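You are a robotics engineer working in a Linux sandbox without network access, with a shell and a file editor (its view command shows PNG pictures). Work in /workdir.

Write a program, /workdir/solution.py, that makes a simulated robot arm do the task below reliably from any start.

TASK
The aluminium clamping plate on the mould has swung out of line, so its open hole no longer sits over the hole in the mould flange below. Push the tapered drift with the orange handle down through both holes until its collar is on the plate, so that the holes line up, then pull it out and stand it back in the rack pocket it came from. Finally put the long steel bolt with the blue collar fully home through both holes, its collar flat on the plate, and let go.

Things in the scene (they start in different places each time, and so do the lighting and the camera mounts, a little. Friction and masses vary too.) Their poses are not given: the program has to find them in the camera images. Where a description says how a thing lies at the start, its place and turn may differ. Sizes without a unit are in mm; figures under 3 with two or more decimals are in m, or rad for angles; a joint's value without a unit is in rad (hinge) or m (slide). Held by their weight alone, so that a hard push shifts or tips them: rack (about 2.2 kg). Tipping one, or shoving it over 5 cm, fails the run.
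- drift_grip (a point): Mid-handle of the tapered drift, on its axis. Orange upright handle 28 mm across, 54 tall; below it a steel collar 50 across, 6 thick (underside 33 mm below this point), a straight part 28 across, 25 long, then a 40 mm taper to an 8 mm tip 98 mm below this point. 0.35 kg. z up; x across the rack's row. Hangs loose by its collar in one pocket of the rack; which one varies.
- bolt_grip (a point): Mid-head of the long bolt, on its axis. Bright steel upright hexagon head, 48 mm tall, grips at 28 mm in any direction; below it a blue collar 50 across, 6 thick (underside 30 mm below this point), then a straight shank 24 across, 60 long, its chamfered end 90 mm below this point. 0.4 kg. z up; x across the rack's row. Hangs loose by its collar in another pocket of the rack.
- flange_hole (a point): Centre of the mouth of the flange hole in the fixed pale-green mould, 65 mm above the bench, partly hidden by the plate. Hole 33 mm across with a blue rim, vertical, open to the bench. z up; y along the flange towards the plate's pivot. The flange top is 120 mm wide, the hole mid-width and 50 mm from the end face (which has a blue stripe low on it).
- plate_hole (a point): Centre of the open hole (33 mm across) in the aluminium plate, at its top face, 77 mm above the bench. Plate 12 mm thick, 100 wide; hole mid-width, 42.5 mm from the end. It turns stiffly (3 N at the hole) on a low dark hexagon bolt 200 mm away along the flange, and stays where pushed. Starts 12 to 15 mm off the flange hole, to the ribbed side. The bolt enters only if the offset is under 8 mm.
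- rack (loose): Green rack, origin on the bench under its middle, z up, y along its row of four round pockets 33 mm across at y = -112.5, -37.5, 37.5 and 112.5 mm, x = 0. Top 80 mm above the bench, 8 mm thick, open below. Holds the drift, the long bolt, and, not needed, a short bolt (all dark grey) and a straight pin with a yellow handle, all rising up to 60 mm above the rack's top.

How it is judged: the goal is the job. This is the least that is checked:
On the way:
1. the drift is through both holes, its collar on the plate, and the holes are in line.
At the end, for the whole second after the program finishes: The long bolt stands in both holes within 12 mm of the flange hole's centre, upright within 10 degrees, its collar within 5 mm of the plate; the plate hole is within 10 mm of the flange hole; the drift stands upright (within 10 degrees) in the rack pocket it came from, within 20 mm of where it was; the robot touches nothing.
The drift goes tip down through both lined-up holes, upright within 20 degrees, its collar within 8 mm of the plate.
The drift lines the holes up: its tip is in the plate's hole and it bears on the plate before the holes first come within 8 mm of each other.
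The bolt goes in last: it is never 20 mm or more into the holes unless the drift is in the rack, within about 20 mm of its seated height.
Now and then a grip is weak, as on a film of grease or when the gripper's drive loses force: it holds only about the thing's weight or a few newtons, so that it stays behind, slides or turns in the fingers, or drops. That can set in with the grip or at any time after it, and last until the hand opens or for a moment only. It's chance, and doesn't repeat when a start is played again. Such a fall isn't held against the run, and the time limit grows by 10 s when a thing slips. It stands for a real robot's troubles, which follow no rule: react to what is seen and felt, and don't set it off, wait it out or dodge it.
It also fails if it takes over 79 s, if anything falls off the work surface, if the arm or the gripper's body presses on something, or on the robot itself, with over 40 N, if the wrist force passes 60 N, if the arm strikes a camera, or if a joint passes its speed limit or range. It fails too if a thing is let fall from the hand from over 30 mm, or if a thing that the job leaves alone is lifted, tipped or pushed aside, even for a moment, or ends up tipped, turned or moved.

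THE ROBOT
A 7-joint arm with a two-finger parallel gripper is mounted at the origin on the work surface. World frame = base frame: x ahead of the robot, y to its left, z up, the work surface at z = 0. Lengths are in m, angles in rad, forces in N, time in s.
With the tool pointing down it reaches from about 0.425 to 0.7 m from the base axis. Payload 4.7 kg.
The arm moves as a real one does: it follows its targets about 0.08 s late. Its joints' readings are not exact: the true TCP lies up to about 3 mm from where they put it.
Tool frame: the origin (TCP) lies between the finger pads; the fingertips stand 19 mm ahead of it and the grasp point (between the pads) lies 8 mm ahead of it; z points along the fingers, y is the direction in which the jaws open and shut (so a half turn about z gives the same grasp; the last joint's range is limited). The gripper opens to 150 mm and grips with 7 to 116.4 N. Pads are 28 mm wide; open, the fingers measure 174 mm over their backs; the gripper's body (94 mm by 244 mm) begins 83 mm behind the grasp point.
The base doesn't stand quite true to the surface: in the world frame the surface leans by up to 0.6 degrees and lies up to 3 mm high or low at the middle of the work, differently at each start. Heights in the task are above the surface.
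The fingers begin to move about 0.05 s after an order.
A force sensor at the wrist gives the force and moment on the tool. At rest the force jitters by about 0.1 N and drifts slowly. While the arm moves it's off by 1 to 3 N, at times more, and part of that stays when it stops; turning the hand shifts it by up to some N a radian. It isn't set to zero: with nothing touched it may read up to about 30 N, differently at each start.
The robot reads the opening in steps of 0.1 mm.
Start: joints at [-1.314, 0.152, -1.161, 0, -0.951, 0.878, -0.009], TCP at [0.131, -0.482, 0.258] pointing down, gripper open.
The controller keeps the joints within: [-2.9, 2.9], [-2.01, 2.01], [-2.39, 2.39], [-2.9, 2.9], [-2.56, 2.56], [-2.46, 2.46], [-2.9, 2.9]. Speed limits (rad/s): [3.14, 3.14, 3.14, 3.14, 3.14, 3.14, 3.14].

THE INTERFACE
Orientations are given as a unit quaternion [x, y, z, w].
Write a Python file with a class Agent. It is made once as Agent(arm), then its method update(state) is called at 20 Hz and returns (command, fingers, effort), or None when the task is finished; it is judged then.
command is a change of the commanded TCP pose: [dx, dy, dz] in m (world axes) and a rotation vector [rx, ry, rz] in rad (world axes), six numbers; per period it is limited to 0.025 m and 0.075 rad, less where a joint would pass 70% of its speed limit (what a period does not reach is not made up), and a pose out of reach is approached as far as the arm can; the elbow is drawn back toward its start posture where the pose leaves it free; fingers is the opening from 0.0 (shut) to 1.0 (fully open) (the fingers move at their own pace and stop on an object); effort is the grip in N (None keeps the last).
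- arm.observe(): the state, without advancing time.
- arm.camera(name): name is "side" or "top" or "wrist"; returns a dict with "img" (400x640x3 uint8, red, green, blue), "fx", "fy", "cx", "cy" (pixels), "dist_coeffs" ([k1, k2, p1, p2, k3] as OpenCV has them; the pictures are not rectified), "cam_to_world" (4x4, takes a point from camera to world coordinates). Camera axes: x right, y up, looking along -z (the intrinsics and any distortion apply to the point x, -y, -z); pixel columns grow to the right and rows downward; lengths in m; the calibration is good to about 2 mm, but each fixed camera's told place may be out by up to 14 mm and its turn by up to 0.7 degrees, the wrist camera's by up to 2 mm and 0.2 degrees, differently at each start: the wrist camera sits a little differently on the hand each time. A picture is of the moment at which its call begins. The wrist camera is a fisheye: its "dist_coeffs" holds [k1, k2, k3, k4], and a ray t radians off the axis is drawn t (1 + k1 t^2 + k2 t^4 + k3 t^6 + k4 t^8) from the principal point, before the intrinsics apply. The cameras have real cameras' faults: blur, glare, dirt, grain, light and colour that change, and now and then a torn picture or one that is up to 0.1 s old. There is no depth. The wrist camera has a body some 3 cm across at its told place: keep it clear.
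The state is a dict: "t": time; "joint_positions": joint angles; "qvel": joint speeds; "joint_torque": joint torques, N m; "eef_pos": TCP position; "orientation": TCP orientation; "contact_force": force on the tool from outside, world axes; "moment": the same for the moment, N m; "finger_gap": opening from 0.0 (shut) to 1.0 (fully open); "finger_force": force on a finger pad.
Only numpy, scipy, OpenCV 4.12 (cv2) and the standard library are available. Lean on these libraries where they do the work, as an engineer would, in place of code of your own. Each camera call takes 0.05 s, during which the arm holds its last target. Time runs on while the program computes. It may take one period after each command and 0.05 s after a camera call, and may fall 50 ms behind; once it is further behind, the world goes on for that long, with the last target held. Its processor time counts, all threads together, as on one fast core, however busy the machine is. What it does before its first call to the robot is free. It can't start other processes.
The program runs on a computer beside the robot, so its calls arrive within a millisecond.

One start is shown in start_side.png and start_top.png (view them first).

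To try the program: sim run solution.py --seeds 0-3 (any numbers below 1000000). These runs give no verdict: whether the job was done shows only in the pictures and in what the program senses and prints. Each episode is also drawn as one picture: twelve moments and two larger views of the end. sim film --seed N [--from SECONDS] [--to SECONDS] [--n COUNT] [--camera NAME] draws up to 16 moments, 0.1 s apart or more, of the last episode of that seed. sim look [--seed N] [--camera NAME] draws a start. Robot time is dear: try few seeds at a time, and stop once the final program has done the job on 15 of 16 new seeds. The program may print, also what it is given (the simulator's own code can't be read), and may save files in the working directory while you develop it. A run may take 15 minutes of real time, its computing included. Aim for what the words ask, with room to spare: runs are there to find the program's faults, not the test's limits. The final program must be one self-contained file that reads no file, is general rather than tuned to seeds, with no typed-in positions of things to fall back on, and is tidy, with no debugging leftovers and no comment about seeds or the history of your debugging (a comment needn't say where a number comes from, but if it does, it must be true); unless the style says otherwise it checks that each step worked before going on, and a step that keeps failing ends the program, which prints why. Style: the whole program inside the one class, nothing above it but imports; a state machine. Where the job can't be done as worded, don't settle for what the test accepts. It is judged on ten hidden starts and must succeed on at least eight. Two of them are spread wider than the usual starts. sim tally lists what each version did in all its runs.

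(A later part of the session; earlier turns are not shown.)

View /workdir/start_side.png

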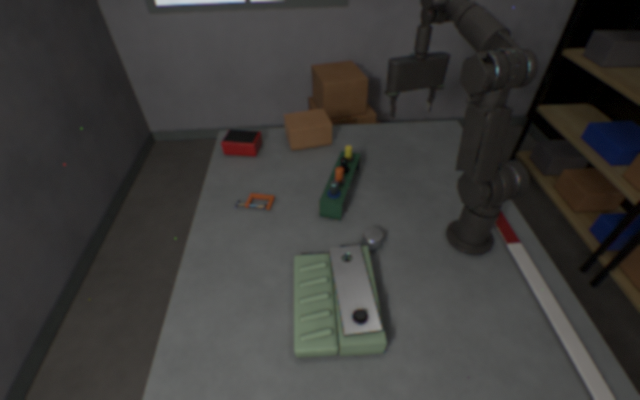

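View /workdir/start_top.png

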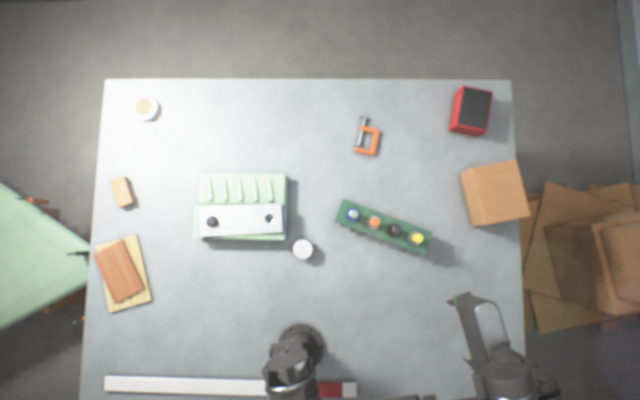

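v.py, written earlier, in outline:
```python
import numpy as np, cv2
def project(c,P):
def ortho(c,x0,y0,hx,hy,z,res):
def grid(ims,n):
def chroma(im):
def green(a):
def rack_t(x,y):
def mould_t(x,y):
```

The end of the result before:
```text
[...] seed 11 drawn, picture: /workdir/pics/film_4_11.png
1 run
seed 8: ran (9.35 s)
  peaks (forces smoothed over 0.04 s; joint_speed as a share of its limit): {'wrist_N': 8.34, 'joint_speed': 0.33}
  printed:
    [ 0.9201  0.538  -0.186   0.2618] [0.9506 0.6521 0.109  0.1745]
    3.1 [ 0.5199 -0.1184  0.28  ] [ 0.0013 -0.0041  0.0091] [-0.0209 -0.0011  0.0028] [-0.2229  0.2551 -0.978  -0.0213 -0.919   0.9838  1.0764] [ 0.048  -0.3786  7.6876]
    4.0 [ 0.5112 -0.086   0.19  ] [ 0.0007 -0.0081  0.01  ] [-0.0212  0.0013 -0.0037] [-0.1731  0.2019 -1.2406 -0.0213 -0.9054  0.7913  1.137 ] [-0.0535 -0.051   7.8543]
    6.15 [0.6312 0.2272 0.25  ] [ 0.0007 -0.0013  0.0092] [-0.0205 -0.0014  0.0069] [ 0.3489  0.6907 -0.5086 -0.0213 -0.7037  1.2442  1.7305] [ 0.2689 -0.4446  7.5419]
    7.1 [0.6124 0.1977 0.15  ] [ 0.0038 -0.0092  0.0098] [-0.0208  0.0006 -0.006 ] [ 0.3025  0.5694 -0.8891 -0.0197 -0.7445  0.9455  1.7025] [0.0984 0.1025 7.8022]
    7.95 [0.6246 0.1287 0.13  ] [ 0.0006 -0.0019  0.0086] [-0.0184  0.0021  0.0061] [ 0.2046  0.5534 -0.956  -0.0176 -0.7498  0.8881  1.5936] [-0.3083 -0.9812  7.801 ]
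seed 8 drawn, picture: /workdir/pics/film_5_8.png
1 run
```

```bash
cd /workdir; python3 -c "
from v import *
import pickle
np.set_printoptions(precision=4,suppress=True,linewidth=160)
rec,log=pickle.load(open('d/p1_0.pkl','rb'))
for s in log[:90]: print(round(s['t'],2),s['eef_pos'],s['orientation'],s['contact_force'],round(s['finger_gap'],3))
o=[]
for k in range(3):
    rec,log=pickle.load(open(f'd/p1_{k}.pkl','rb'))
    o+=[r[1]['img'][...,::-1] for r in rec[3::2]]
cv2.imwrite('m.png',grid(o,3))
"
```

View /workdir/m.png

View /workdir/pics/film_3_1.png

```text
0.0 [ 0.1299 -0.4802  0.2536] [ 0.6088  0.7933  0.0058 -0.0039] [ 0.8933 -5.7664 -2.6064] 1.0
0.15 [ 0.1299 -0.4803  0.2537] [ 0.6088  0.7933  0.0057 -0.0038] [ 0.8134 -5.7391 -2.5539] 1.0
0.2 [ 0.1299 -0.4803  0.2537] [ 0.6091  0.7931  0.0057 -0.0038] [-0.0485 -5.9359 -2.5828] 0.968
0.25 [ 0.1311 -0.48    0.2537] [ 0.61    0.7924  0.0055 -0.0037] [-0.0163 -6.0762 -3.7911] 0.909
0.3 [ 0.1339 -0.4794  0.2547] [ 0.6107  0.7918  0.0046 -0.0026] [-0.043 -5.978 -3.544] 0.841
0.35 [ 0.1378 -0.4787  0.2572] [ 0.6117  0.7911  0.0027 -0.0004] [-0.2336 -5.9113 -2.2653] 0.77
0.4 [ 0.1425 -0.4777  0.2597] [ 0.6132  0.79   -0.      0.0023] [ 0.1211 -6.6693 -0.6087] 0.697
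0.45 [ 0.1482 -0.4754  0.2609] [ 0.6148  0.7886 -0.0015  0.004 ] [-0.3989 -6.3675 -1.9941] 0.623
0.5 [ 0.1545 -0.4717  0.2614] [ 0.6169  0.787  -0.0019  0.0047] [ 0.2704 -5.2945 -1.9109] 0.55
0.55 [ 0.1614 -0.4668  0.2619] [ 0.6194  0.785  -0.0019  0.0047] [ 0.7028 -4.3279 -1.8414] 0.477
0.6 [ 0.1689 -0.4617  0.2626] [ 0.6223  0.7828 -0.0019  0.0048] [ 0.2207 -5.5917 -2.585 ] 0.427
0.65 [ 0.1771 -0.4562  0.2633] [ 0.6254  0.7803 -0.002   0.005 ] [ 0.361  -5.9741 -3.9767] 0.409
0.7 [ 0.186  -0.4502  0.264 ] [ 0.6288  0.7775 -0.0021  0.0051] [ 0.7794 -6.1595 -4.0532] 0.403
0.75 [ 0.1954 -0.4438  0.2647] [ 0.6325  0.7746 -0.0021  0.0052] [ 0.8491 -5.4004 -4.835 ] 0.401
0.8 [ 0.2053 -0.437   0.2655] [ 0.6364  0.7714 -0.0021  0.0054] [ 0.0124 -6.7699 -2.4102] 0.401
0.85 [ 0.2157 -0.43    0.2663] [ 0.6404  0.768  -0.0022  0.0055] [-0.4374 -6.5428 -3.3749] 0.4
0.9 [ 0.2265 -0.4226  0.2672] [ 0.6446  0.7645 -0.0022  0.0056] [ 0.3296 -5.4934 -2.7097] 0.4
0.95 [ 0.2377 -0.415   0.2681] [ 0.649   0.7608 -0.0022  0.0058] [ 0.7451 -5.8424 -2.7277] 0.4
1.0 [ 0.2492 -0.4072  0.2689] [ 0.6535  0.7569 -0.0023  0.006 ] [ 0.5971 -6.4716 -1.3604] 0.4
1.05 [ 0.2609 -0.3992  0.2697] [ 0.6581  0.7529 -0.0023  0.0062] [-0.9174 -6.1533 -0.6581] 0.4
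1.1 [ 0.2728 -0.3909  0.2698] [ 0.6627  0.7489 -0.0023  0.0062] [-1.0205 -5.8666 -2.3059] 0.4
1.15 [ 0.2846 -0.3823  0.2695] [ 0.6674  0.7447 -0.0022  0.0059] [-0.6938 -7.3495 -4.993 ] 0.4
1.2 [ 0.296  -0.3728  0.2698] [ 0.672   0.7405 -0.0021  0.0052] [ 0.7538 -5.7988 -4.5189] 0.4
1.25 [ 0.3071 -0.363   0.2711] [ 0.6767  0.7362 -0.0019  0.0037] [ 0.739  -5.4476 -2.3361] 0.4
1.3 [ 0.3179 -0.3533  0.2723] [ 0.6813  0.732  -0.0019  0.0018] [ 0.0062 -5.6337 -0.3759] 0.4
1.35 [ 0.3288 -0.3438  0.273 ] [ 0.6857  0.7279 -0.002  -0.0003] [ 0.1477 -5.1903 -1.9828] 0.4
1.4 [ 0.3404 -0.3354  0.2738] [ 0.69    0.7238 -0.0022 -0.0007] [ 1.6059 -4.7371 -3.3747] 0.4
1.45 [ 0.3523 -0.3276  0.2748] [ 0.6942  0.7198 -0.0025 -0.0003] [ 2.6954 -4.6626 -3.2916] 0.4
1.5 [ 0.3638 -0.3197  0.2757] [ 0.6983  0.7158 -0.0028 -0.0002] [ 0.68   -5.722  -2.8329] 0.4
1.55 [ 0.375  -0.312   0.2765] [ 0.7024  0.7118 -0.003  -0.0002] [ 0.6043 -4.827  -2.3802] 0.4
1.6 [ 0.386  -0.3045  0.2774] [ 0.7062  0.708  -0.0033 -0.0002] [-0.1156 -3.4077 -4.2289] 0.4
1.65 [ 0.3966 -0.2972  0.2781] [ 0.7099  0.7043 -0.0036 -0.0002] [-0.1059 -3.7121 -3.1013] 0.4
1.7 [ 0.4068 -0.2902  0.2789] [ 0.7134  0.7007 -0.0038 -0.0002] [-0.2463 -6.39   -3.1756] 0.4
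1.75 [ 0.4166 -0.2834  0.2796] [ 0.7166  0.6975 -0.0041 -0.0001] [ 0.3561 -5.1152 -3.3043] 0.4
1.8 [ 0.426  -0.2767  0.2803] [ 0.7195  0.6945 -0.0043 -0.0001] [-0.0894 -4.5382 -1.0982] 0.4
1.85 [ 0.435  -0.2703  0.2809] [ 0.722   0.6919 -0.0045 -0.0001] [ 1.6057 -5.0969  0.0534] 0.4
1.9 [ 0.4434 -0.264   0.2815] [ 0.7241  0.6897 -0.0047 -0.    ] [ 1.2401 -5.117  -1.2611] 0.4
1.95 [ 0.4513 -0.2578  0.282 ] [ 0.7257  0.688  -0.0049  0.    ] [ 2.38   -4.8766 -3.2037] 0.4
2.0 [ 0.4587 -0.2518  0.2825] [ 0.7268  0.6868 -0.0051  0.    ] [ 1.0096 -5.4997 -3.1874] 0.4
2.05 [ 0.4647 -0.2471  0.2829] [ 0.7283  0.6853 -0.005   0.    ] [ 1.4268 -4.2989 -2.327 ] 0.4
2.1 [ 0.4692 -0.2445  0.2833] [ 0.7304  0.683  -0.0053  0.0001] [ 0.7373 -5.6417 -2.8199] 0.4
2.15 [ 0.4734 -0.242   0.2836] [ 0.7314  0.6819 -0.0055  0.0004] [ 1.4851 -3.8092 -2.9112] 0.4
2.2 [ 0.4768 -0.2406  0.2838] [ 0.7325  0.6807 -0.0053  0.0009] [ 2.0183 -4.4161 -3.3114] 0.4
2.25 [ 0.4788 -0.2406  0.2839] [ 0.7336  0.6795 -0.0056  0.0016] [ 2.0594 -5.1045 -2.763 ] 0.4
2.3 [ 0.4799 -0.2411  0.2839] [ 0.7344  0.6787 -0.0058  0.0023] [ 1.7319 -5.1391 -2.507 ] 0.4
2.35 [ 0.4801 -0.2418  0.284 ] [ 0.7349  0.6782 -0.006   0.0026] [ 0.8151 -5.8538 -2.483 ] 0.4
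2.4 [ 0.48   -0.2422  0.284 ] [ 0.7351  0.678  -0.0062  0.0026] [ 0.5251 -5.8255 -2.331 ] 0.4
2.45 [ 0.48   -0.2424  0.284 ] [ 0.7352  0.6778 -0.0063  0.0026] [ 0.5637 -5.7834 -2.563 ] 0.4
2.5 [ 0.4801 -0.2426  0.284 ] [ 0.7352  0.6778 -0.0063  0.0026] [ 0.8188 -5.2593 -2.6443] 0.4
2.55 [ 0.48   -0.2429  0.284 ] [ 0.7354  0.6776 -0.0063  0.0026] [ 0.5595 -5.4545 -2.8381] 0.4
2.7 [ 0.4798 -0.2437  0.2839] [ 0.7359  0.677  -0.0062  0.0027] [ 0.6277 -5.8319 -2.5725] 0.4
2.75 [ 0.4798 -0.2438  0.2838] [ 0.736   0.6769 -0.0062  0.0029] [ 0.5619 -5.4771  0.293 ] 0.4
2.8 [ 0.4805 -0.2444  0.2803] [ 0.7371  0.6758 -0.0055  0.0048] [ 0.793  -6.2621  3.5784] 0.4
2.85 [ 0.4808 -0.2446  0.2711] [ 0.7389  0.6738 -0.0052  0.0057] [ 1.7163 -6.2746 -0.3727] 0.4
2.9 [ 0.4803 -0.2442  0.2591] [ 0.741   0.6714 -0.0058  0.0061] [-0.488  -7.4915 -1.5713] 0.4
2.95 [ 0.4798 -0.2418  0.2461] [ 0.7414  0.671  -0.0088  0.0069] [-2.1074 -9.1507 -1.8922] 0.4
3.0 [ 0.4812 -0.2347  0.2328] [ 0.741   0.6714 -0.0062  0.0053] [-1.5794 -8.1509 -2.8825] 0.4
3.05 [ 0.482  -0.2284  0.2197] [ 0.7399  0.6726 -0.0064  0.0044] [-0.1334 -8.4147 -5.1203] 0.4
3.1 [ 0.4826 -0.2222  0.2083] [ 0.7387  0.674  -0.0067  0.0033] [ 1.7914 -3.4727 -5.0968] 0.4
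3.15 [ 0.4833 -0.2166  0.1997] [ 0.7369  0.6759 -0.0072  0.0023] [ 1.4792 -4.0716 -4.6415] 0.4
3.2 [ 0.4833 -0.2132  0.1948] [ 0.7358  0.6772 -0.0076  0.0012] [ 2.3249 -3.3314 -6.5314] 0.4
3.25 [ 0.4822 -0.2138  0.1937] [ 0.7367  0.6762 -0.008   0.0009] [ 0.6288 -5.6352 -4.3875] 0.4
3.3 [ 0.4817 -0.2147  0.1943] [ 0.7375  0.6753 -0.0077  0.0015] [ 0.7247 -4.8666 -2.5294] 0.4
3.35 [ 0.4815 -0.2156  0.1948] [ 0.7382  0.6746 -0.0073  0.0026] [ 0.3394 -5.9699 -2.3772] 0.4
3.4 [ 0.4812 -0.2163  0.1949] [ 0.7387  0.674  -0.0071  0.003 ] [ 0.7662 -6.2234 -2.3347] 0.4
3.45 [ 0.4808 -0.2167  0.1948] [ 0.7391  0.6735 -0.007   0.0031] [ 0.4442 -5.659  -2.3056] 0.4
3.6 [ 0.4814 -0.2144  0.1945] [ 0.7377  0.6751 -0.0069  0.0032] [ 0.9582 -5.3909 -3.2576] 0.4
3.65 [ 0.4817 -0.2134  0.1944] [ 0.7372  0.6756 -0.007   0.0033] [ 0.7468 -6.0977 -3.3198] 0.4
3.7 [ 0.482  -0.2123  0.1944] [ 0.7369  0.676  -0.007   0.0034] [ 0.0748 -7.3978 -3.293 ] 0.4
3.75 [ 0.4828 -0.2099  0.1945] [ 0.7362  0.6767 -0.0068  0.0036] [ 1.6151 -6.2595 -2.8776] 0.4
3.8 [ 0.4838 -0.2067  0.1949] [ 0.7353  0.6777 -0.0067  0.004 ] [ 1.2449 -6.389  -2.6772] 0.4
3.85 [ 0.485  -0.2028  0.1953] [ 0.7343  0.6788 -0.0065  0.0044] [ 0.8374 -6.0765 -3.4904] 0.4
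3.9 [ 0.4864 -0.1982  0.1959] [ 0.7332  0.68   -0.0062  0.0049] [ 0.1016 -6.4335 -3.145 ] 0.4
3.95 [ 0.4874 -0.1926  0.1964] [ 0.7319  0.6814 -0.0062  0.0049] [-0.6602 -6.8442 -4.7285] 0.4
4.0 [ 0.4883 -0.1861  0.197 ] [ 0.7305  0.6828 -0.0064  0.0045] [-0.0133 -6.0949 -3.4467] 0.4
4.05 [ 0.4894 -0.1791  0.1976] [ 0.729   0.6845 -0.0065  0.0043] [ 0.8185 -5.2977 -2.3919] 0.4
4.1 [ 0.4908 -0.1714  0.1984] [ 0.7274  0.6862 -0.0065  0.0042] [ 0.0595 -6.1632 -2.8189] 0.4
4.15 [ 0.4924 -0.1632  0.1993] [ 0.7256  0.6881 -0.0064  0.0043] [ 0.9697 -6.8079 -2.0752] 0.4
4.2 [ 0.4943 -0.1544  0.2002] [ 0.7237  0.6901 -0.0063  0.0046] [ 0.342  -6.8308 -2.5723] 0.4
4.25 [ 0.4964 -0.145   0.2012] [ 0.7217  0.6922 -0.006   0.005 ] [ 0.6751 -7.543  -3.2144] 0.4
4.3 [ 0.4986 -0.1351  0.2023] [ 0.7196  0.6944 -0.0057  0.0055] [ 1.9041 -6.1137 -2.8214] 0.4
4.35 [ 0.501  -0.1247  0.2033] [ 0.7173  0.6967 -0.0053  0.006 ] [ 1.8306 -6.8673 -1.3387] 0.4
4.4 [ 0.5031 -0.1136  0.2039] [ 0.7149  0.6992 -0.0053  0.006 ] [ 0.7584 -5.6428 -0.5186] 0.4
4.45 [ 0.5044 -0.1019  0.2041] [ 0.7124  0.7017 -0.0059  0.005 ] [ 0.3583 -6.1245 -1.354 ] 0.4
4.5 [ 0.5055 -0.0898  0.204 ] [ 0.7099  0.7043 -0.0067  0.0038] [ 0.9469 -5.253  -1.5298] 0.4
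4.55 [ 0.5064 -0.0773  0.2041] [ 0.7072  0.707  -0.0077  0.0025] [ 2.6079 -6.0732 -2.5467] 0.4
4.6 [ 0.5079 -0.0644  0.2058] [ 0.7044  0.7097 -0.0077  0.0021] [ 1.4102 -6.5735 -2.3809] 0.4
4.65 [ 0.5106 -0.0513  0.2086] [ 0.7015  0.7126 -0.0067  0.0032] [ 2.1339 -7.0115 -1.5207] 0.4
4.7 [ 0.5132 -0.0381  0.2109] [ 0.6986  0.7155 -0.0061  0.0039] [ 2.5361 -7.7379 -3.1476] 0.4
4.75 [ 0.5152 -0.0246  0.2123] [ 0.6956  0.7184 -0.0065  0.0034] [ 1.4412 -5.9635 -1.851 ] 0.4
```

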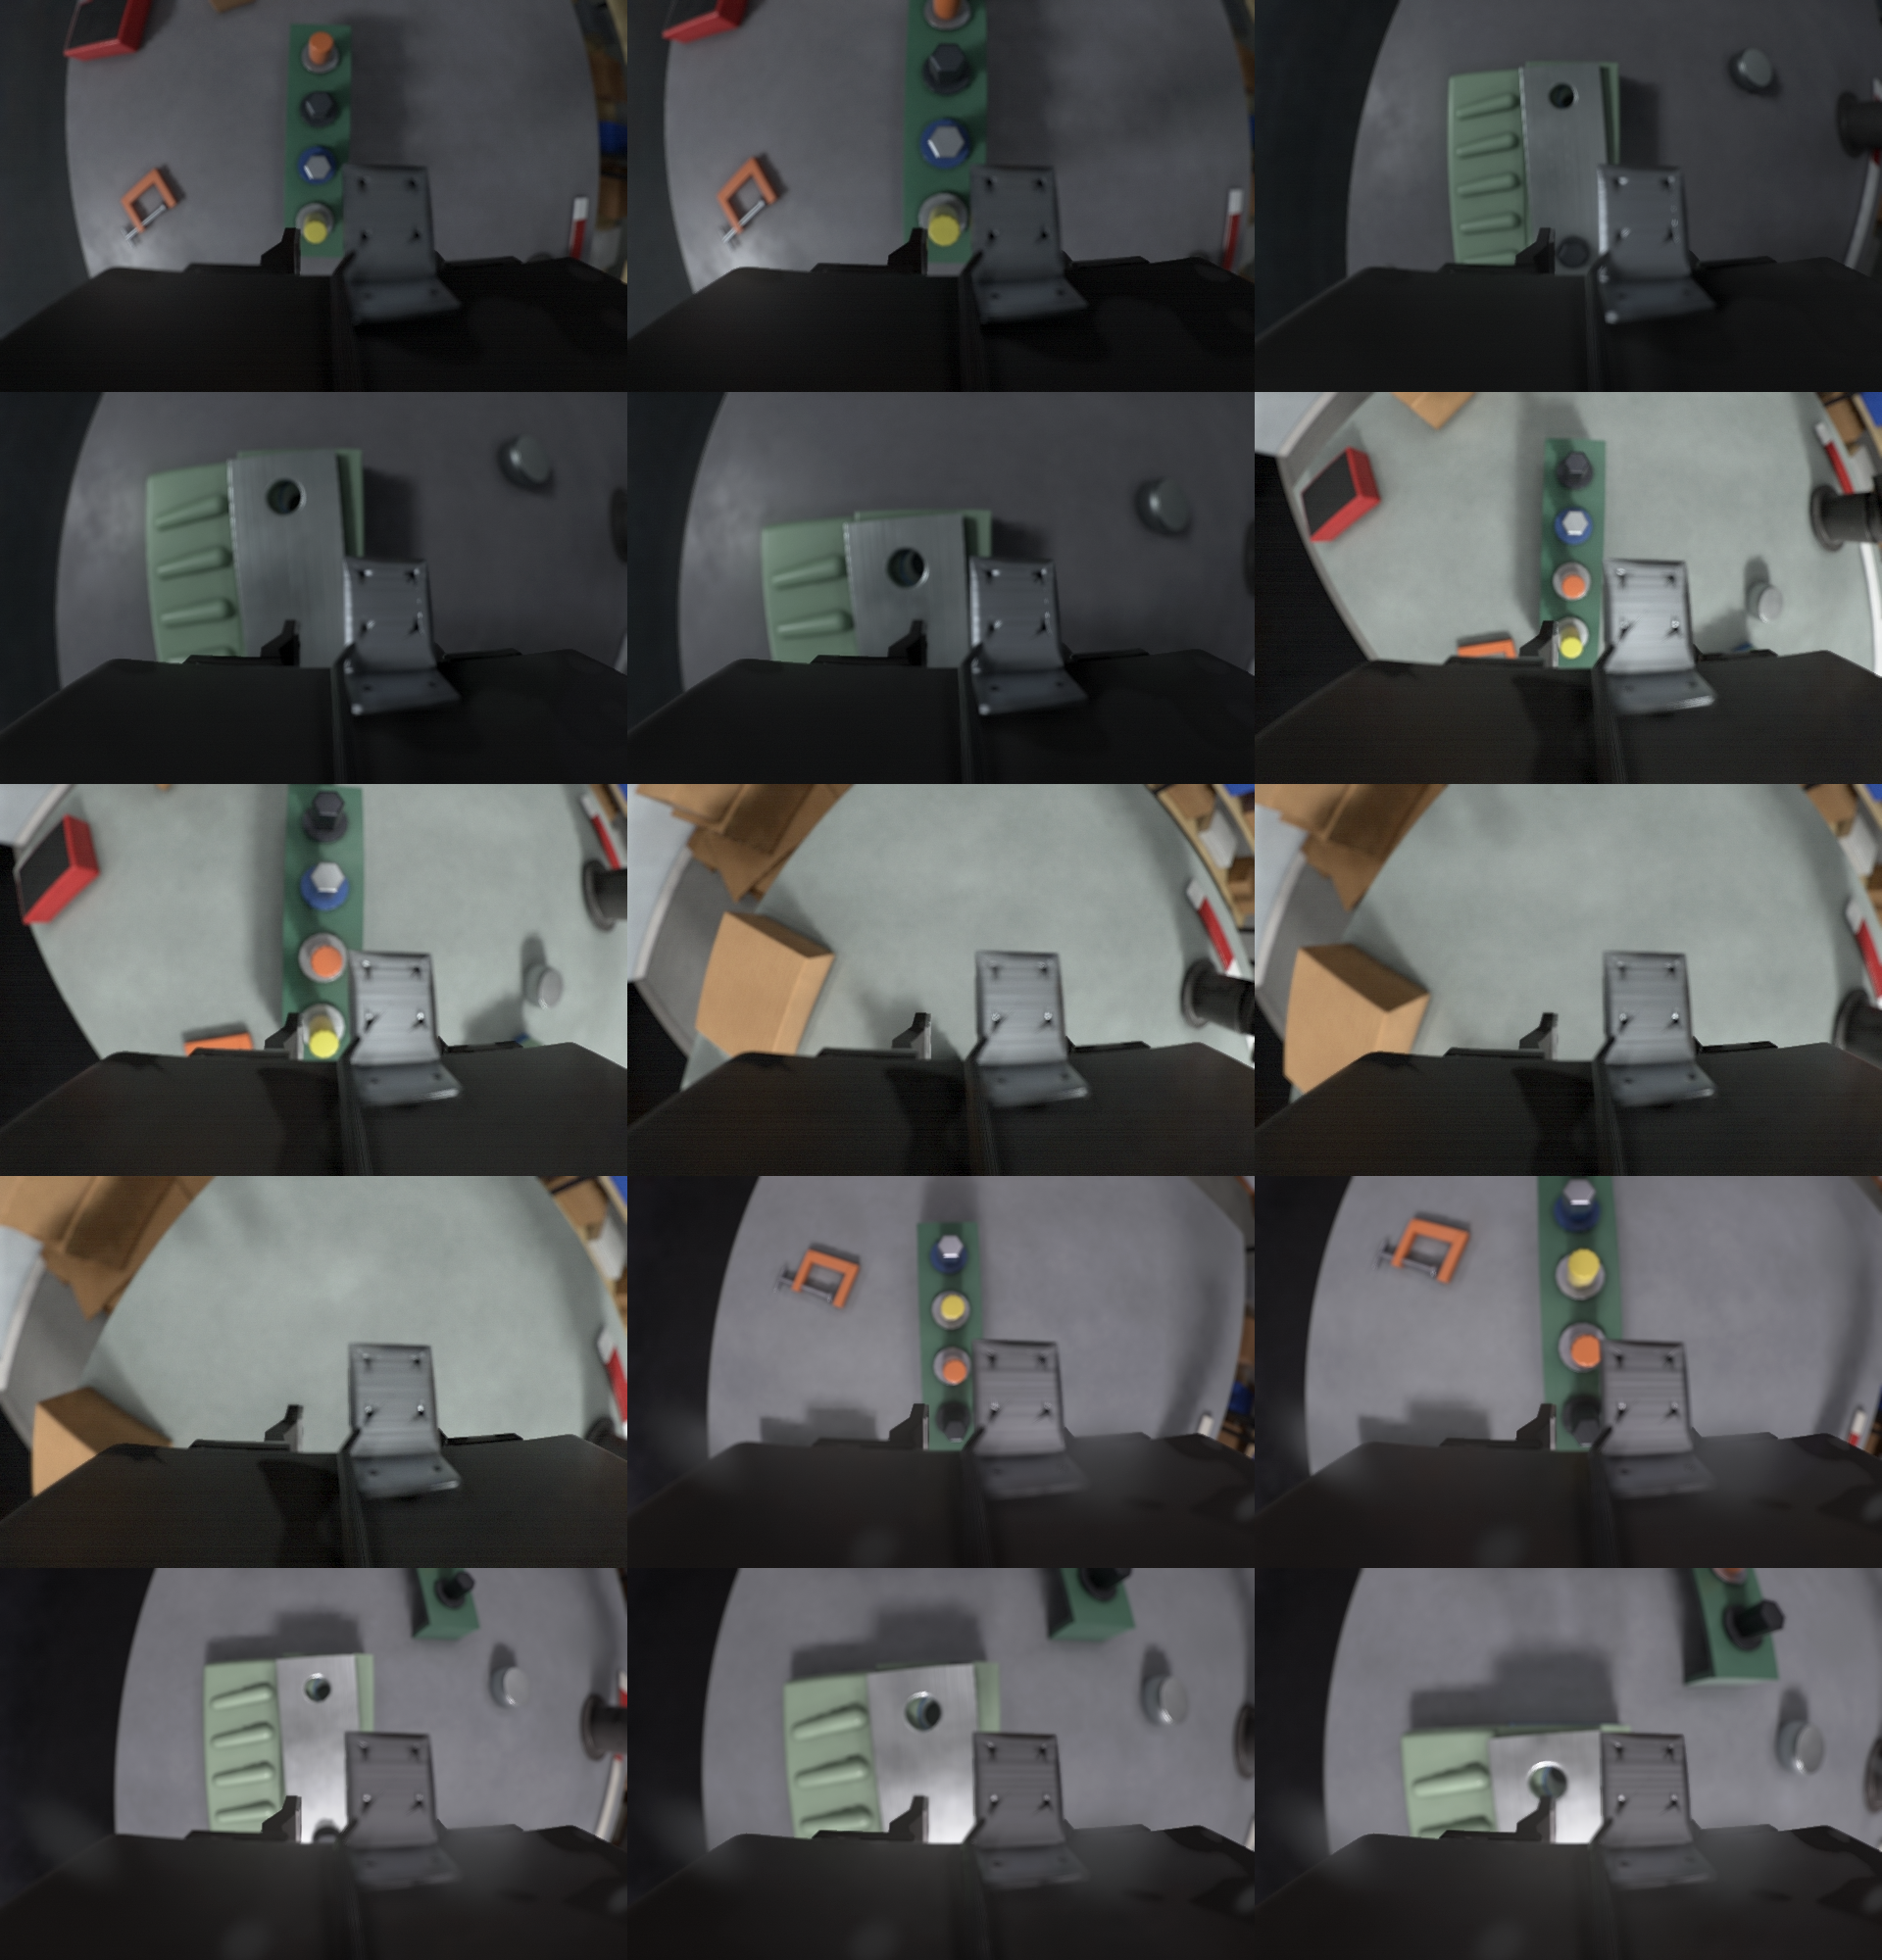

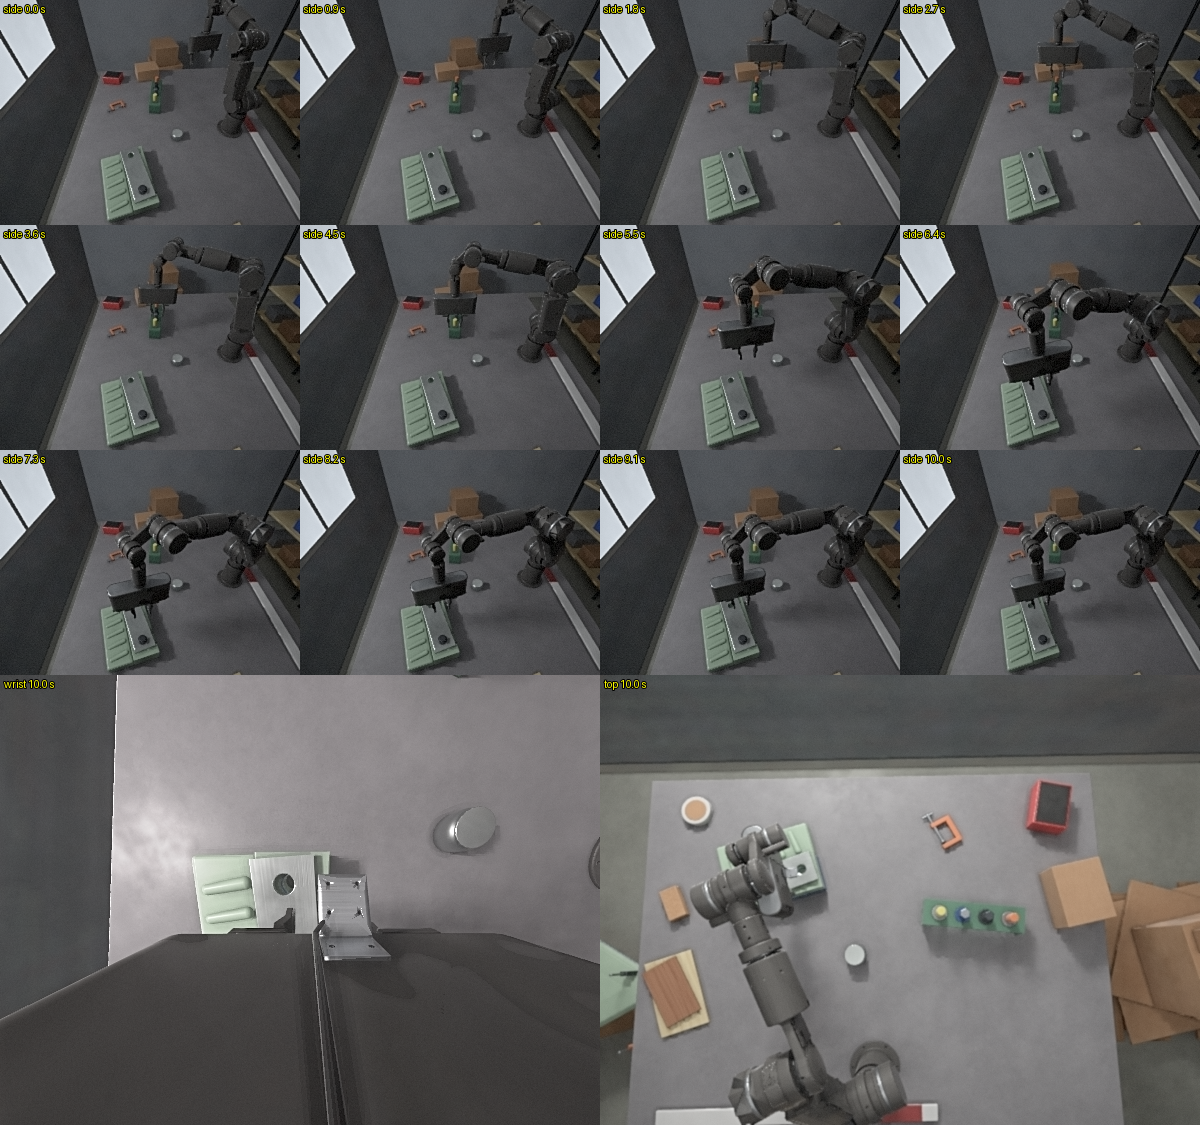

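```bash
cd /workdir; python3 -c "
import pickle,numpy as np
np.set_printoptions(precision=4,suppress=True,linewidth=200)
rec,log=pickle.load(open('d/p1_0.pkl','rb'))
for s in log[40:70]+log[120:]: print(round(s['t'],2),s['eef_pos'],s['joint_positions'],s['joint_torque'].round(1))
"
cat > p2.py <<'E'
import numpy as np,pickle
from scipy.spatial.transform import Rotation as R
class Agent:
    def __init__(s,arm): s.arm=arm;s.g=s.run();s.log=[];s.c=np.zeros(6)
    def update(s,st):
        s.st=st
        try:
            d=next(s.g);s.log.append((st,s.c.copy()));s.c+=d;return d,.5,40
        except StopIteration:
            pickle.dump(s.log,open('d/p2.pkl','wb'));return None
    def mv(s,d,T,w):
        u=np.linspace(0,1,int(T*20)+1)
        for k in np.diff(u**3*(10-15*u+6*u*u)): yield np.array(d)*k
        for k in range(int(w*20)): yield np.zeros(6)
    def run(s):
        yield from s.mv([.4,.3,0,0,0,.25],2,2)
        yield from s.mv([0,.03,-.05,0,0,0],.8,2)
        yield from s.mv([0,-.004,0,0,0,0],.2,1.2)
        yield from s.mv([.004,0,0,0,0,0],.2,1.2)
        yield from s.mv([0,0,.05,0,0,0],1.5,1)
        yield from s.mv([0,0,-.05,0,0,0],1.5,1)
E
sim run p2.py --seeds 1
cat > pl.py <<'E'
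import numpy as np,cv2
def plot(rows,fn,W=1600,H=220):
    out=[]
    for name,t,Y in rows:
        Y=np.array(Y);Y=Y.reshape(len(Y),-1);t=np.array(t);im=np.full((H,W,3),255,np.uint8);lo,hi=np.nanmin(Y),np.nanmax(Y)+1e-9
        X=lambda x:((x-t[0])/(t[-1]-t[0])*(W-70)+60);Z=lambda y:H-15-(y-lo)/(hi-lo)*(H-30)
        for x in range(int(t[0]),int(t[-1])+1): cv2.line(im,(int(X(x)),0),(int(X(x)),H),(225,)*3);cv2.putText(im,str(x),(int(X(x)),H-2),0,.35,(0,0,0))
        for y in list(np.linspace(lo,hi,5))+[0]: cv2.line(im,(60,int(Z(y))),(W,int(Z(y))),(150 if y==0 else 225,)*3);cv2.putText(im,'%.1f'%y,(0,int(Z(y))),0,.4,(0,0,0))
        for k in range(Y.shape[1]): cv2.polylines(im,[np.int32(np.c_[X(t),Z(Y[:,k])])],False,[(0,0,255),(0,160,0),(255,0,0),(0,0,0),(0,160,255),(255,0,255),(160,160,0)][k],1,cv2.LINE_AA)
        cv2.putText(im,name,(70,14),0,.5,(0,0,0));out.append(im)
    cv2.imwrite(fn,np.vstack(out))
E
python3 -c "
import pickle,numpy as np
from pl import *
from scipy.spatial.transform import Rotation as R
L=pickle.load(open('d/p2.pkl','rb'));t=np.array([s['t'] for s,c in L]);P=np.array([s['eef_pos'] for s,c in L]);C=np.array([c for s,c in L])
Cd=np.array([np.interp(t-.08,t,C[:,i]) for i in range(6)]).T
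r=(R.from_quat([s['orientation'] for s,c in L])*R.from_quat(L[0][0]['orientation']).inv()).as_rotvec()
plot([('cmd',t,C[:,:3]*1e3),('err',t,np.clip((P-P[0]-Cd[:,:3])*1e3,-12,12)),('rot err',t,(r-Cd[:,3:])*1e3),('F',t,[s['contact_force'] for s,c in L]),('qv',t,np.clip([s['qvel']*1e3 for s,c in L],-40,40))],'m.png',H=280)
"
```

View /workdir/m.png

```text
2.1 [ 0.4692 -0.2445  0.2833] [-0.4807  0.2446 -1.0015 -0.0107 -0.9264  0.9724  1.1537] [  3.9 -21.1  34.2  -3.4   5.4   1.2   0.2]
2.15 [ 0.4734 -0.242   0.2836] [-0.4725  0.2516 -0.9932 -0.0112 -0.9233  0.9765  1.1648] [  2.2 -21.6  34.2  -4.    5.3   1.2   0.2]
2.2 [ 0.4768 -0.2406  0.2838] [-0.4673  0.2573 -0.9864 -0.0112 -0.9205  0.9793  1.1732] [  2.5 -21.9  34.   -4.6   5.2   1.2   0.2]
2.25 [ 0.4788 -0.2406  0.2839] [-0.4647  0.2615 -0.9817 -0.0124 -0.9184  0.9809  1.1787] [  3.  -22.3  34.1  -3.8   5.2   1.2   0.2]
2.3 [ 0.4799 -0.2411  0.2839] [-0.464   0.2638 -0.9791 -0.0131 -0.9172  0.9812  1.1813] [  3.  -22.2  34.2  -3.7   5.2   1.2   0.2]
2.35 [ 0.4801 -0.2418  0.284 ] [-0.4644  0.2648 -0.978  -0.0138 -0.9166  0.9815  1.1821] [ -0.8 -21.6  34.3  -3.4   5.3   1.2   0.2]
2.4 [ 0.48   -0.2422  0.284 ] [-0.4649  0.2652 -0.9775 -0.0142 -0.9163  0.9821  1.1821] [ -3.  -21.3  34.3  -3.4   5.4   1.1   0.2]
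2.45 [ 0.48   -0.2424  0.284 ] [-0.4652  0.2654 -0.9773 -0.0143 -0.916   0.9824  1.1821] [ -4.5 -21.3  34.3  -3.4   5.4   1.1   0.1]
2.5 [ 0.4801 -0.2426  0.284 ] [-0.4654  0.2656 -0.9772 -0.0143 -0.9157  0.9825  1.1821] [ -4.1 -21.3  34.4  -3.5   5.4   1.1  -0. ]
2.55 [ 0.48   -0.2429  0.284 ] [-0.4659  0.2658 -0.9771 -0.0143 -0.9155  0.9826  1.1821] [ -3.8 -21.3  34.4  -3.6   5.4   1.2  -0. ]
2.7 [ 0.4798 -0.2437  0.2839] [-0.4674  0.266  -0.977  -0.0144 -0.9151  0.9828  1.1821] [ -3.3 -25.2  26.8  -3.6   5.4   0.2  -0.2]
2.75 [ 0.4798 -0.2438  0.2838] [-0.4677  0.2658 -0.9776 -0.0144 -0.9147  0.9826  1.1821] [  4.5 -41.2  11.4  -3.6   4.8  -1.3   0.2]
2.8 [ 0.4805 -0.2444  0.2803] [-0.4679  0.2628 -0.9892 -0.0144 -0.9136  0.9709  1.1851] [  4.5 -38.9   8.8  -3.5   4.3  -1.1   0.2]
2.85 [ 0.4808 -0.2446  0.2711] [-0.4679  0.2587 -1.0147 -0.0144 -0.9133  0.948   1.1909] [  4.4 -44.3  12.   -3.5   4.7  -1.1   0.2]
2.9 [ 0.4803 -0.2442  0.2591] [-0.4666  0.2532 -1.0481 -0.0158 -0.9127  0.9203  1.1985] [ 12.1 -46.7  13.8  -2.2   5.   -1.1   0.2]
2.95 [ 0.4798 -0.2418  0.2461] [-0.458   0.2469 -1.0848 -0.0221 -0.9111  0.8923  1.2071] [  4.6 -45.8  14.6  -2.3   5.   -1.1   0.1]
3.0 [ 0.4812 -0.2347  0.2328] [-0.45    0.2409 -1.1216 -0.0157 -0.9088  0.865   1.216 ] [  6.  -45.1  15.1  -2.3   5.2  -1.2   0.1]
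3.05 [ 0.482  -0.2284  0.2197] [-0.4388  0.2367 -1.1562 -0.0154 -0.906   0.8395  1.2245] [  3.7 -47.5  16.9  -2.3   5.3  -1.2   0.2]
3.1 [ 0.4826 -0.2222  0.2083] [-0.4281  0.2338 -1.1854 -0.015  -0.9032  0.8184  1.2319] [  3.6 -48.5  17.9  -2.4   5.5  -1.2   0.1]
3.15 [ 0.4833 -0.2166  0.1997] [-0.4177  0.2322 -1.2067 -0.0152 -0.9009  0.8035  1.2374] [  3.5 -49.6  18.9  -2.4   5.5  -1.2   0.2]
3.2 [ 0.4833 -0.2132  0.1948] [-0.4119  0.2312 -1.2188 -0.015  -0.8994  0.7961  1.2399] [ -1.7 -50.8  18.9  -2.1   5.4  -1.2   0.1]
3.25 [ 0.4822 -0.2138  0.1937] [-0.4135  0.2297 -1.2233 -0.0154 -0.8985  0.7948  1.2411] [  4.3 -48.8  17.   -2.    5.2  -1.3   0.2]
3.3 [ 0.4817 -0.2147  0.1943] [-0.4154  0.2276 -1.2245 -0.0154 -0.8978  0.795   1.2416] [  4.2 -45.3  15.1  -1.7   4.9  -1.2   0.1]
3.35 [ 0.4815 -0.2156  0.1948] [-0.4171  0.2259 -1.2254 -0.0155 -0.8975  0.794   1.2419] [  4.3 -44.6  14.8  -1.4   4.8  -1.1   0.2]
3.4 [ 0.4812 -0.2163  0.1949] [-0.4185  0.2248 -1.2265 -0.0155 -0.8974  0.793   1.242 ] [  4.3 -45.4  15.1  -1.2   4.8  -1.1   0.2]
3.45 [ 0.4808 -0.2167  0.1948] [-0.4197  0.224  -1.2277 -0.0155 -0.8974  0.7924  1.2421] [  4.2 -45.6  15.2  -1.    4.8  -1.3   0.2]
3.6 [ 0.4814 -0.2144  0.1945] [-0.4151  0.2227 -1.23   -0.0154 -0.8974  0.7912  1.2423] [  3.8 -45.6  15.2  -0.1   4.5  -1.2   0.2]
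3.65 [ 0.4817 -0.2134  0.1944] [-0.4131  0.2223 -1.2306 -0.0155 -0.8974  0.7908  1.2429] [  4.3 -45.9  15.3   0.1   4.3  -1.2   0.2]
3.7 [ 0.482  -0.2123  0.1944] [-0.4107  0.2216 -1.2315 -0.0157 -0.8974  0.7906  1.2444] [  6.2 -46.3  15.3   0.4   3.8  -1.1   0.1]
3.75 [ 0.4828 -0.2099  0.1945] [-0.4062  0.2203 -1.2326 -0.0155 -0.8974  0.7903  1.2469] [  5.4 -46.2  15.3   0.6   3.2  -1.1   0.2]
6.3 [0.5835 0.352  0.2508] [ 0.5432  0.7238 -0.4803 -0.0124 -0.6916  1.2493  1.8389] [  2.9 -35.1  34.3   1.3   5.7   1.2   0.2]
6.35 [0.5843 0.3564 0.2513] [ 0.5481  0.7364 -0.4628 -0.0124 -0.6824  1.2637  1.8411] [  2.8 -35.6  34.3   1.3   5.6   1.3   0.2]
6.4 [0.5849 0.36   0.2516] [ 0.5521  0.7469 -0.4481 -0.0124 -0.6741  1.2764  1.8428] [  2.3 -35.9  34.4   1.4   5.7   1.2   0.2]
6.45 [0.5854 0.3623 0.2521] [ 0.5545  0.7555 -0.436  -0.0123 -0.6667  1.2885  1.8441] [  1.5 -36.3  34.4   1.3   5.8   1.2   0.2]
6.5 [0.5863 0.3631 0.2526] [ 0.5548  0.7615 -0.4272 -0.0124 -0.6608  1.2978  1.8449] [  1.3 -36.5  34.1   1.4   5.7   1.2   0.2]
6.55 [0.5871 0.363  0.253 ] [ 0.554   0.7648 -0.4223 -0.0125 -0.6567  1.3038  1.8453] [ -3.2 -36.2  34.1   1.3   5.7   1.2   0.1]
6.6 [0.5874 0.3628 0.2533] [ 0.5536  0.766  -0.4203 -0.0125 -0.6541  1.3076  1.8455] [ -4.2 -35.6  34.4   1.4   5.8   1.2   0.2]
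6.65 [0.5876 0.3626 0.2536] [ 0.5532  0.7663 -0.4197 -0.0125 -0.6521  1.3102  1.8455] [ -4.3 -35.   34.2   1.4   5.9   1.1   0.1]
6.7 [0.5879 0.3622 0.2538] [ 0.5525  0.7664 -0.4196 -0.0124 -0.6502  1.3121  1.8455] [ -5.6 -34.8  34.    1.5   5.9   1.1   0.2]
6.75 [0.5885 0.3613 0.2539] [ 0.551   0.7665 -0.4196 -0.0125 -0.6486  1.3137  1.8455] [ -4.2 -35.1  33.2   1.5   5.8   1.1   0.1]
6.8 [0.5891 0.3605 0.2541] [ 0.5494  0.7665 -0.4196 -0.0125 -0.647   1.3151  1.8455] [ -3.7 -35.5  32.1   1.5   5.9   1.1   0.2]
6.95 [0.5903 0.3589 0.2543] [ 0.5466  0.7665 -0.4196 -0.0125 -0.6448  1.317   1.8455] [ -4.2 -46.5  19.3   1.7   5.4  -0.1   0.1]
7.0 [0.5908 0.3585 0.2537] [ 0.5458  0.7647 -0.4238 -0.0125 -0.6445  1.3136  1.8455] [ -4.8 -62.7  10.    1.8   1.7  -1.3   0.1]
7.05 [0.592  0.3582 0.2489] [ 0.5445  0.7561 -0.4467 -0.0125 -0.6474  1.2919  1.8455] [ -5.  -62.6  10.5   1.8   0.5  -1.1  -0.2]
7.1 [0.5915 0.3562 0.2401] [ 0.5425  0.7415 -0.4857 -0.0125 -0.6556  1.2588  1.8442] [ -4.9 -64.1  12.3   1.8   0.6  -1.1  -0.2]
7.15 [0.5897 0.3529 0.229 ] [ 0.5398  0.723  -0.535  -0.0125 -0.6664  1.2193  1.842 ] [ -4.9 -63.2  13.5   1.9   0.9  -1.2  -0.1]
7.2 [0.5878 0.3493 0.2166] [ 0.5367  0.7031 -0.5891 -0.0125 -0.6763  1.1758  1.8395] [ -4.5 -61.8  14.3   2.    0.9  -1.1  -0.2]
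7.25 [0.5856 0.3453 0.2032] [ 0.5334  0.6842 -0.6438 -0.0125 -0.6847  1.1326  1.8367] [ -4.3 -61.5  15.2   2.    1.   -1.2  -0.1]
7.3 [0.5833 0.3412 0.1897] [ 0.5299  0.6676 -0.6955 -0.0125 -0.6912  1.0922  1.8339] [ -4.  -62.   16.2   2.1   1.1  -1.2  -0.2]
7.35 [0.581  0.3373 0.177 ] [ 0.5267  0.6542 -0.7412 -0.0125 -0.6959  1.0569  1.8313] [ -3.7 -63.1  17.3   2.    1.2  -1.3  -0.2]
7.4 [0.5789 0.3339 0.1661] [ 0.5239  0.6442 -0.7785 -0.0125 -0.6989  1.0287  1.829 ] [ -3.6 -64.   18.4   2.2   1.3  -1.2  -0.2]
7.45 [0.5769 0.3309 0.1579] [ 0.5216  0.6376 -0.805  -0.0125 -0.7009  1.0098  1.8273] [ -3.7 -65.1  19.3   2.2   1.4  -1.1  -0.2]
7.5 [0.5752 0.3286 0.1533] [ 0.5198  0.6343 -0.8194 -0.0124 -0.7022  1.0017  1.8263] [ -3.6 -66.7  19.1   2.1   1.3  -1.2  -0.2]
7.55 [0.5742 0.327  0.1522] [ 0.5185  0.6322 -0.8247 -0.0125 -0.7037  0.9997  1.8256] [ -3.6 -65.6  17.5   2.3   1.4  -1.5  -0.2]
7.6 [0.5752 0.3269 0.153 ] [ 0.5176  0.6299 -0.8259 -0.0125 -0.7045  0.9955  1.8253] [ -2.6 -62.2  15.7   2.5   0.7  -1.1  -0.2]
7.65 [0.5766 0.3273 0.1541] [ 0.5172  0.6279 -0.8263 -0.0125 -0.7053  0.9907  1.825 ] [ -1.3 -60.2  14.9   2.3   0.5  -1.1  -0.2]
7.7 [0.5771 0.3279 0.1545] [ 0.5171  0.6266 -0.8269 -0.0117 -0.7064  0.9869  1.8248] [ -0.1 -60.6  15.1   1.9   0.5  -1.2  -0.2]
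7.75 [0.577  0.3281 0.1545] [ 0.5173  0.6259 -0.8278 -0.0114 -0.7076  0.9847  1.8247] [  1.2 -61.5  15.4   1.7   0.7  -1.   -0.2]
7.9 [0.5758 0.3279 0.1542] [ 0.5178  0.6243 -0.8302 -0.0114 -0.7096  0.9834  1.824 ] [ -0.6 -62.   15.2   1.6   0.7  -1.1  -0.2]
7.95 [0.5756 0.3277 0.1538] [ 0.5178  0.6226 -0.8335 -0.0114 -0.7104  0.9804  1.8211] [ -4.6 -62.1  14.4   1.5   0.5  -1.1  -0.2]
8.0 [0.5752 0.3272 0.1525] [ 0.5168  0.6185 -0.8418 -0.0105 -0.712   0.9725  1.8137] [-15.6 -61.2  14.3   0.4   0.6  -1.1  -0.2]
8.05 [0.577  0.3217 0.1502] [ 0.5078  0.6125 -0.8546 -0.0098 -0.7139  0.961   1.802 ] [-15.5 -60.7  14.6   0.2   0.2  -0.9  -0.3]
8.1 [0.5799 0.3104 0.1473] [ 0.491   0.6056 -0.8703 -0.0103 -0.7166  0.951   1.7874] [ -5.9 -60.1  15.1  -0.    0.7  -1.1  -0.1]
8.15 [0.5831 0.2981 0.1439] [ 0.4722  0.5988 -0.8869 -0.0104 -0.7191  0.9401  1.7713] [ -3.6 -60.5  15.8  -0.1   0.7  -1.2  -0.3]
8.2 [0.5864 0.2862 0.1405] [ 0.4536  0.5927 -0.9024 -0.0104 -0.721   0.9293  1.7551] [ -3.5 -60.5  16.1  -0.2   0.8  -1.1  -0.2]
8.25 [0.5898 0.2746 0.1376] [ 0.4354  0.5877 -0.9153 -0.0104 -0.7225  0.9201  1.7407] [ -3.4 -60.4  16.3  -0.5   0.8  -1.2  -0.2]
8.3 [0.5931 0.2634 0.1354] [ 0.4175  0.5843 -0.9247 -0.0104 -0.7238  0.9137  1.7298] [ -3.2 -60.4  16.7  -0.7   0.9  -1.1  -0. ]
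8.35 [0.5966 0.2526 0.134 ] [ 0.4071  0.5829 -0.9298 -0.0212 -0.7247  0.9104  1.7248] [  6.8 -61.9  17.    1.3   0.9  -1.3  -0.1]
8.4 [0.5956 0.2534 0.1338] [ 0.4064  0.5822 -0.9311 -0.0175 -0.7253  0.9102  1.7224] [ -0.2 -60.4  16.1   0.3   0.8  -1.2  -0.3]
8.45 [0.5936 0.2582 0.134 ] [ 0.4096  0.5818 -0.931  -0.0099 -0.7256  0.9098  1.7215] [  4.7 -59.4  16.3  -0.7   0.7  -1.2  -0.2]
8.5 [0.5926 0.2607 0.1339] [ 0.4143  0.5818 -0.931  -0.0109 -0.726   0.909   1.7211] [  3.8 -59.4  17.1   0.4   0.5  -1.1  -0.1]
8.55 [0.5913 0.2633 0.1338] [ 0.4188  0.5819 -0.9311 -0.0107 -0.7267  0.9087  1.7209] [  3.8 -58.8  17.7   0.1   0.6  -1.1  -0.2]
8.6 [0.5904 0.2649 0.1338] [ 0.4213  0.5818 -0.9311 -0.0103 -0.7272  0.9083  1.7209] [ -0.8 -58.1  18.6  -0.1   0.6  -1.1  -0.2]
seed 1: ran (15.9 s)
  peaks (forces smoothed over 0.04 s; joint_speed as a share of its limit): {'wrist_N': 3.12, 'joint_speed': 0.32}
seed 1 drawn, picture: /workdir/pics/film_6_1.png
1 run
```

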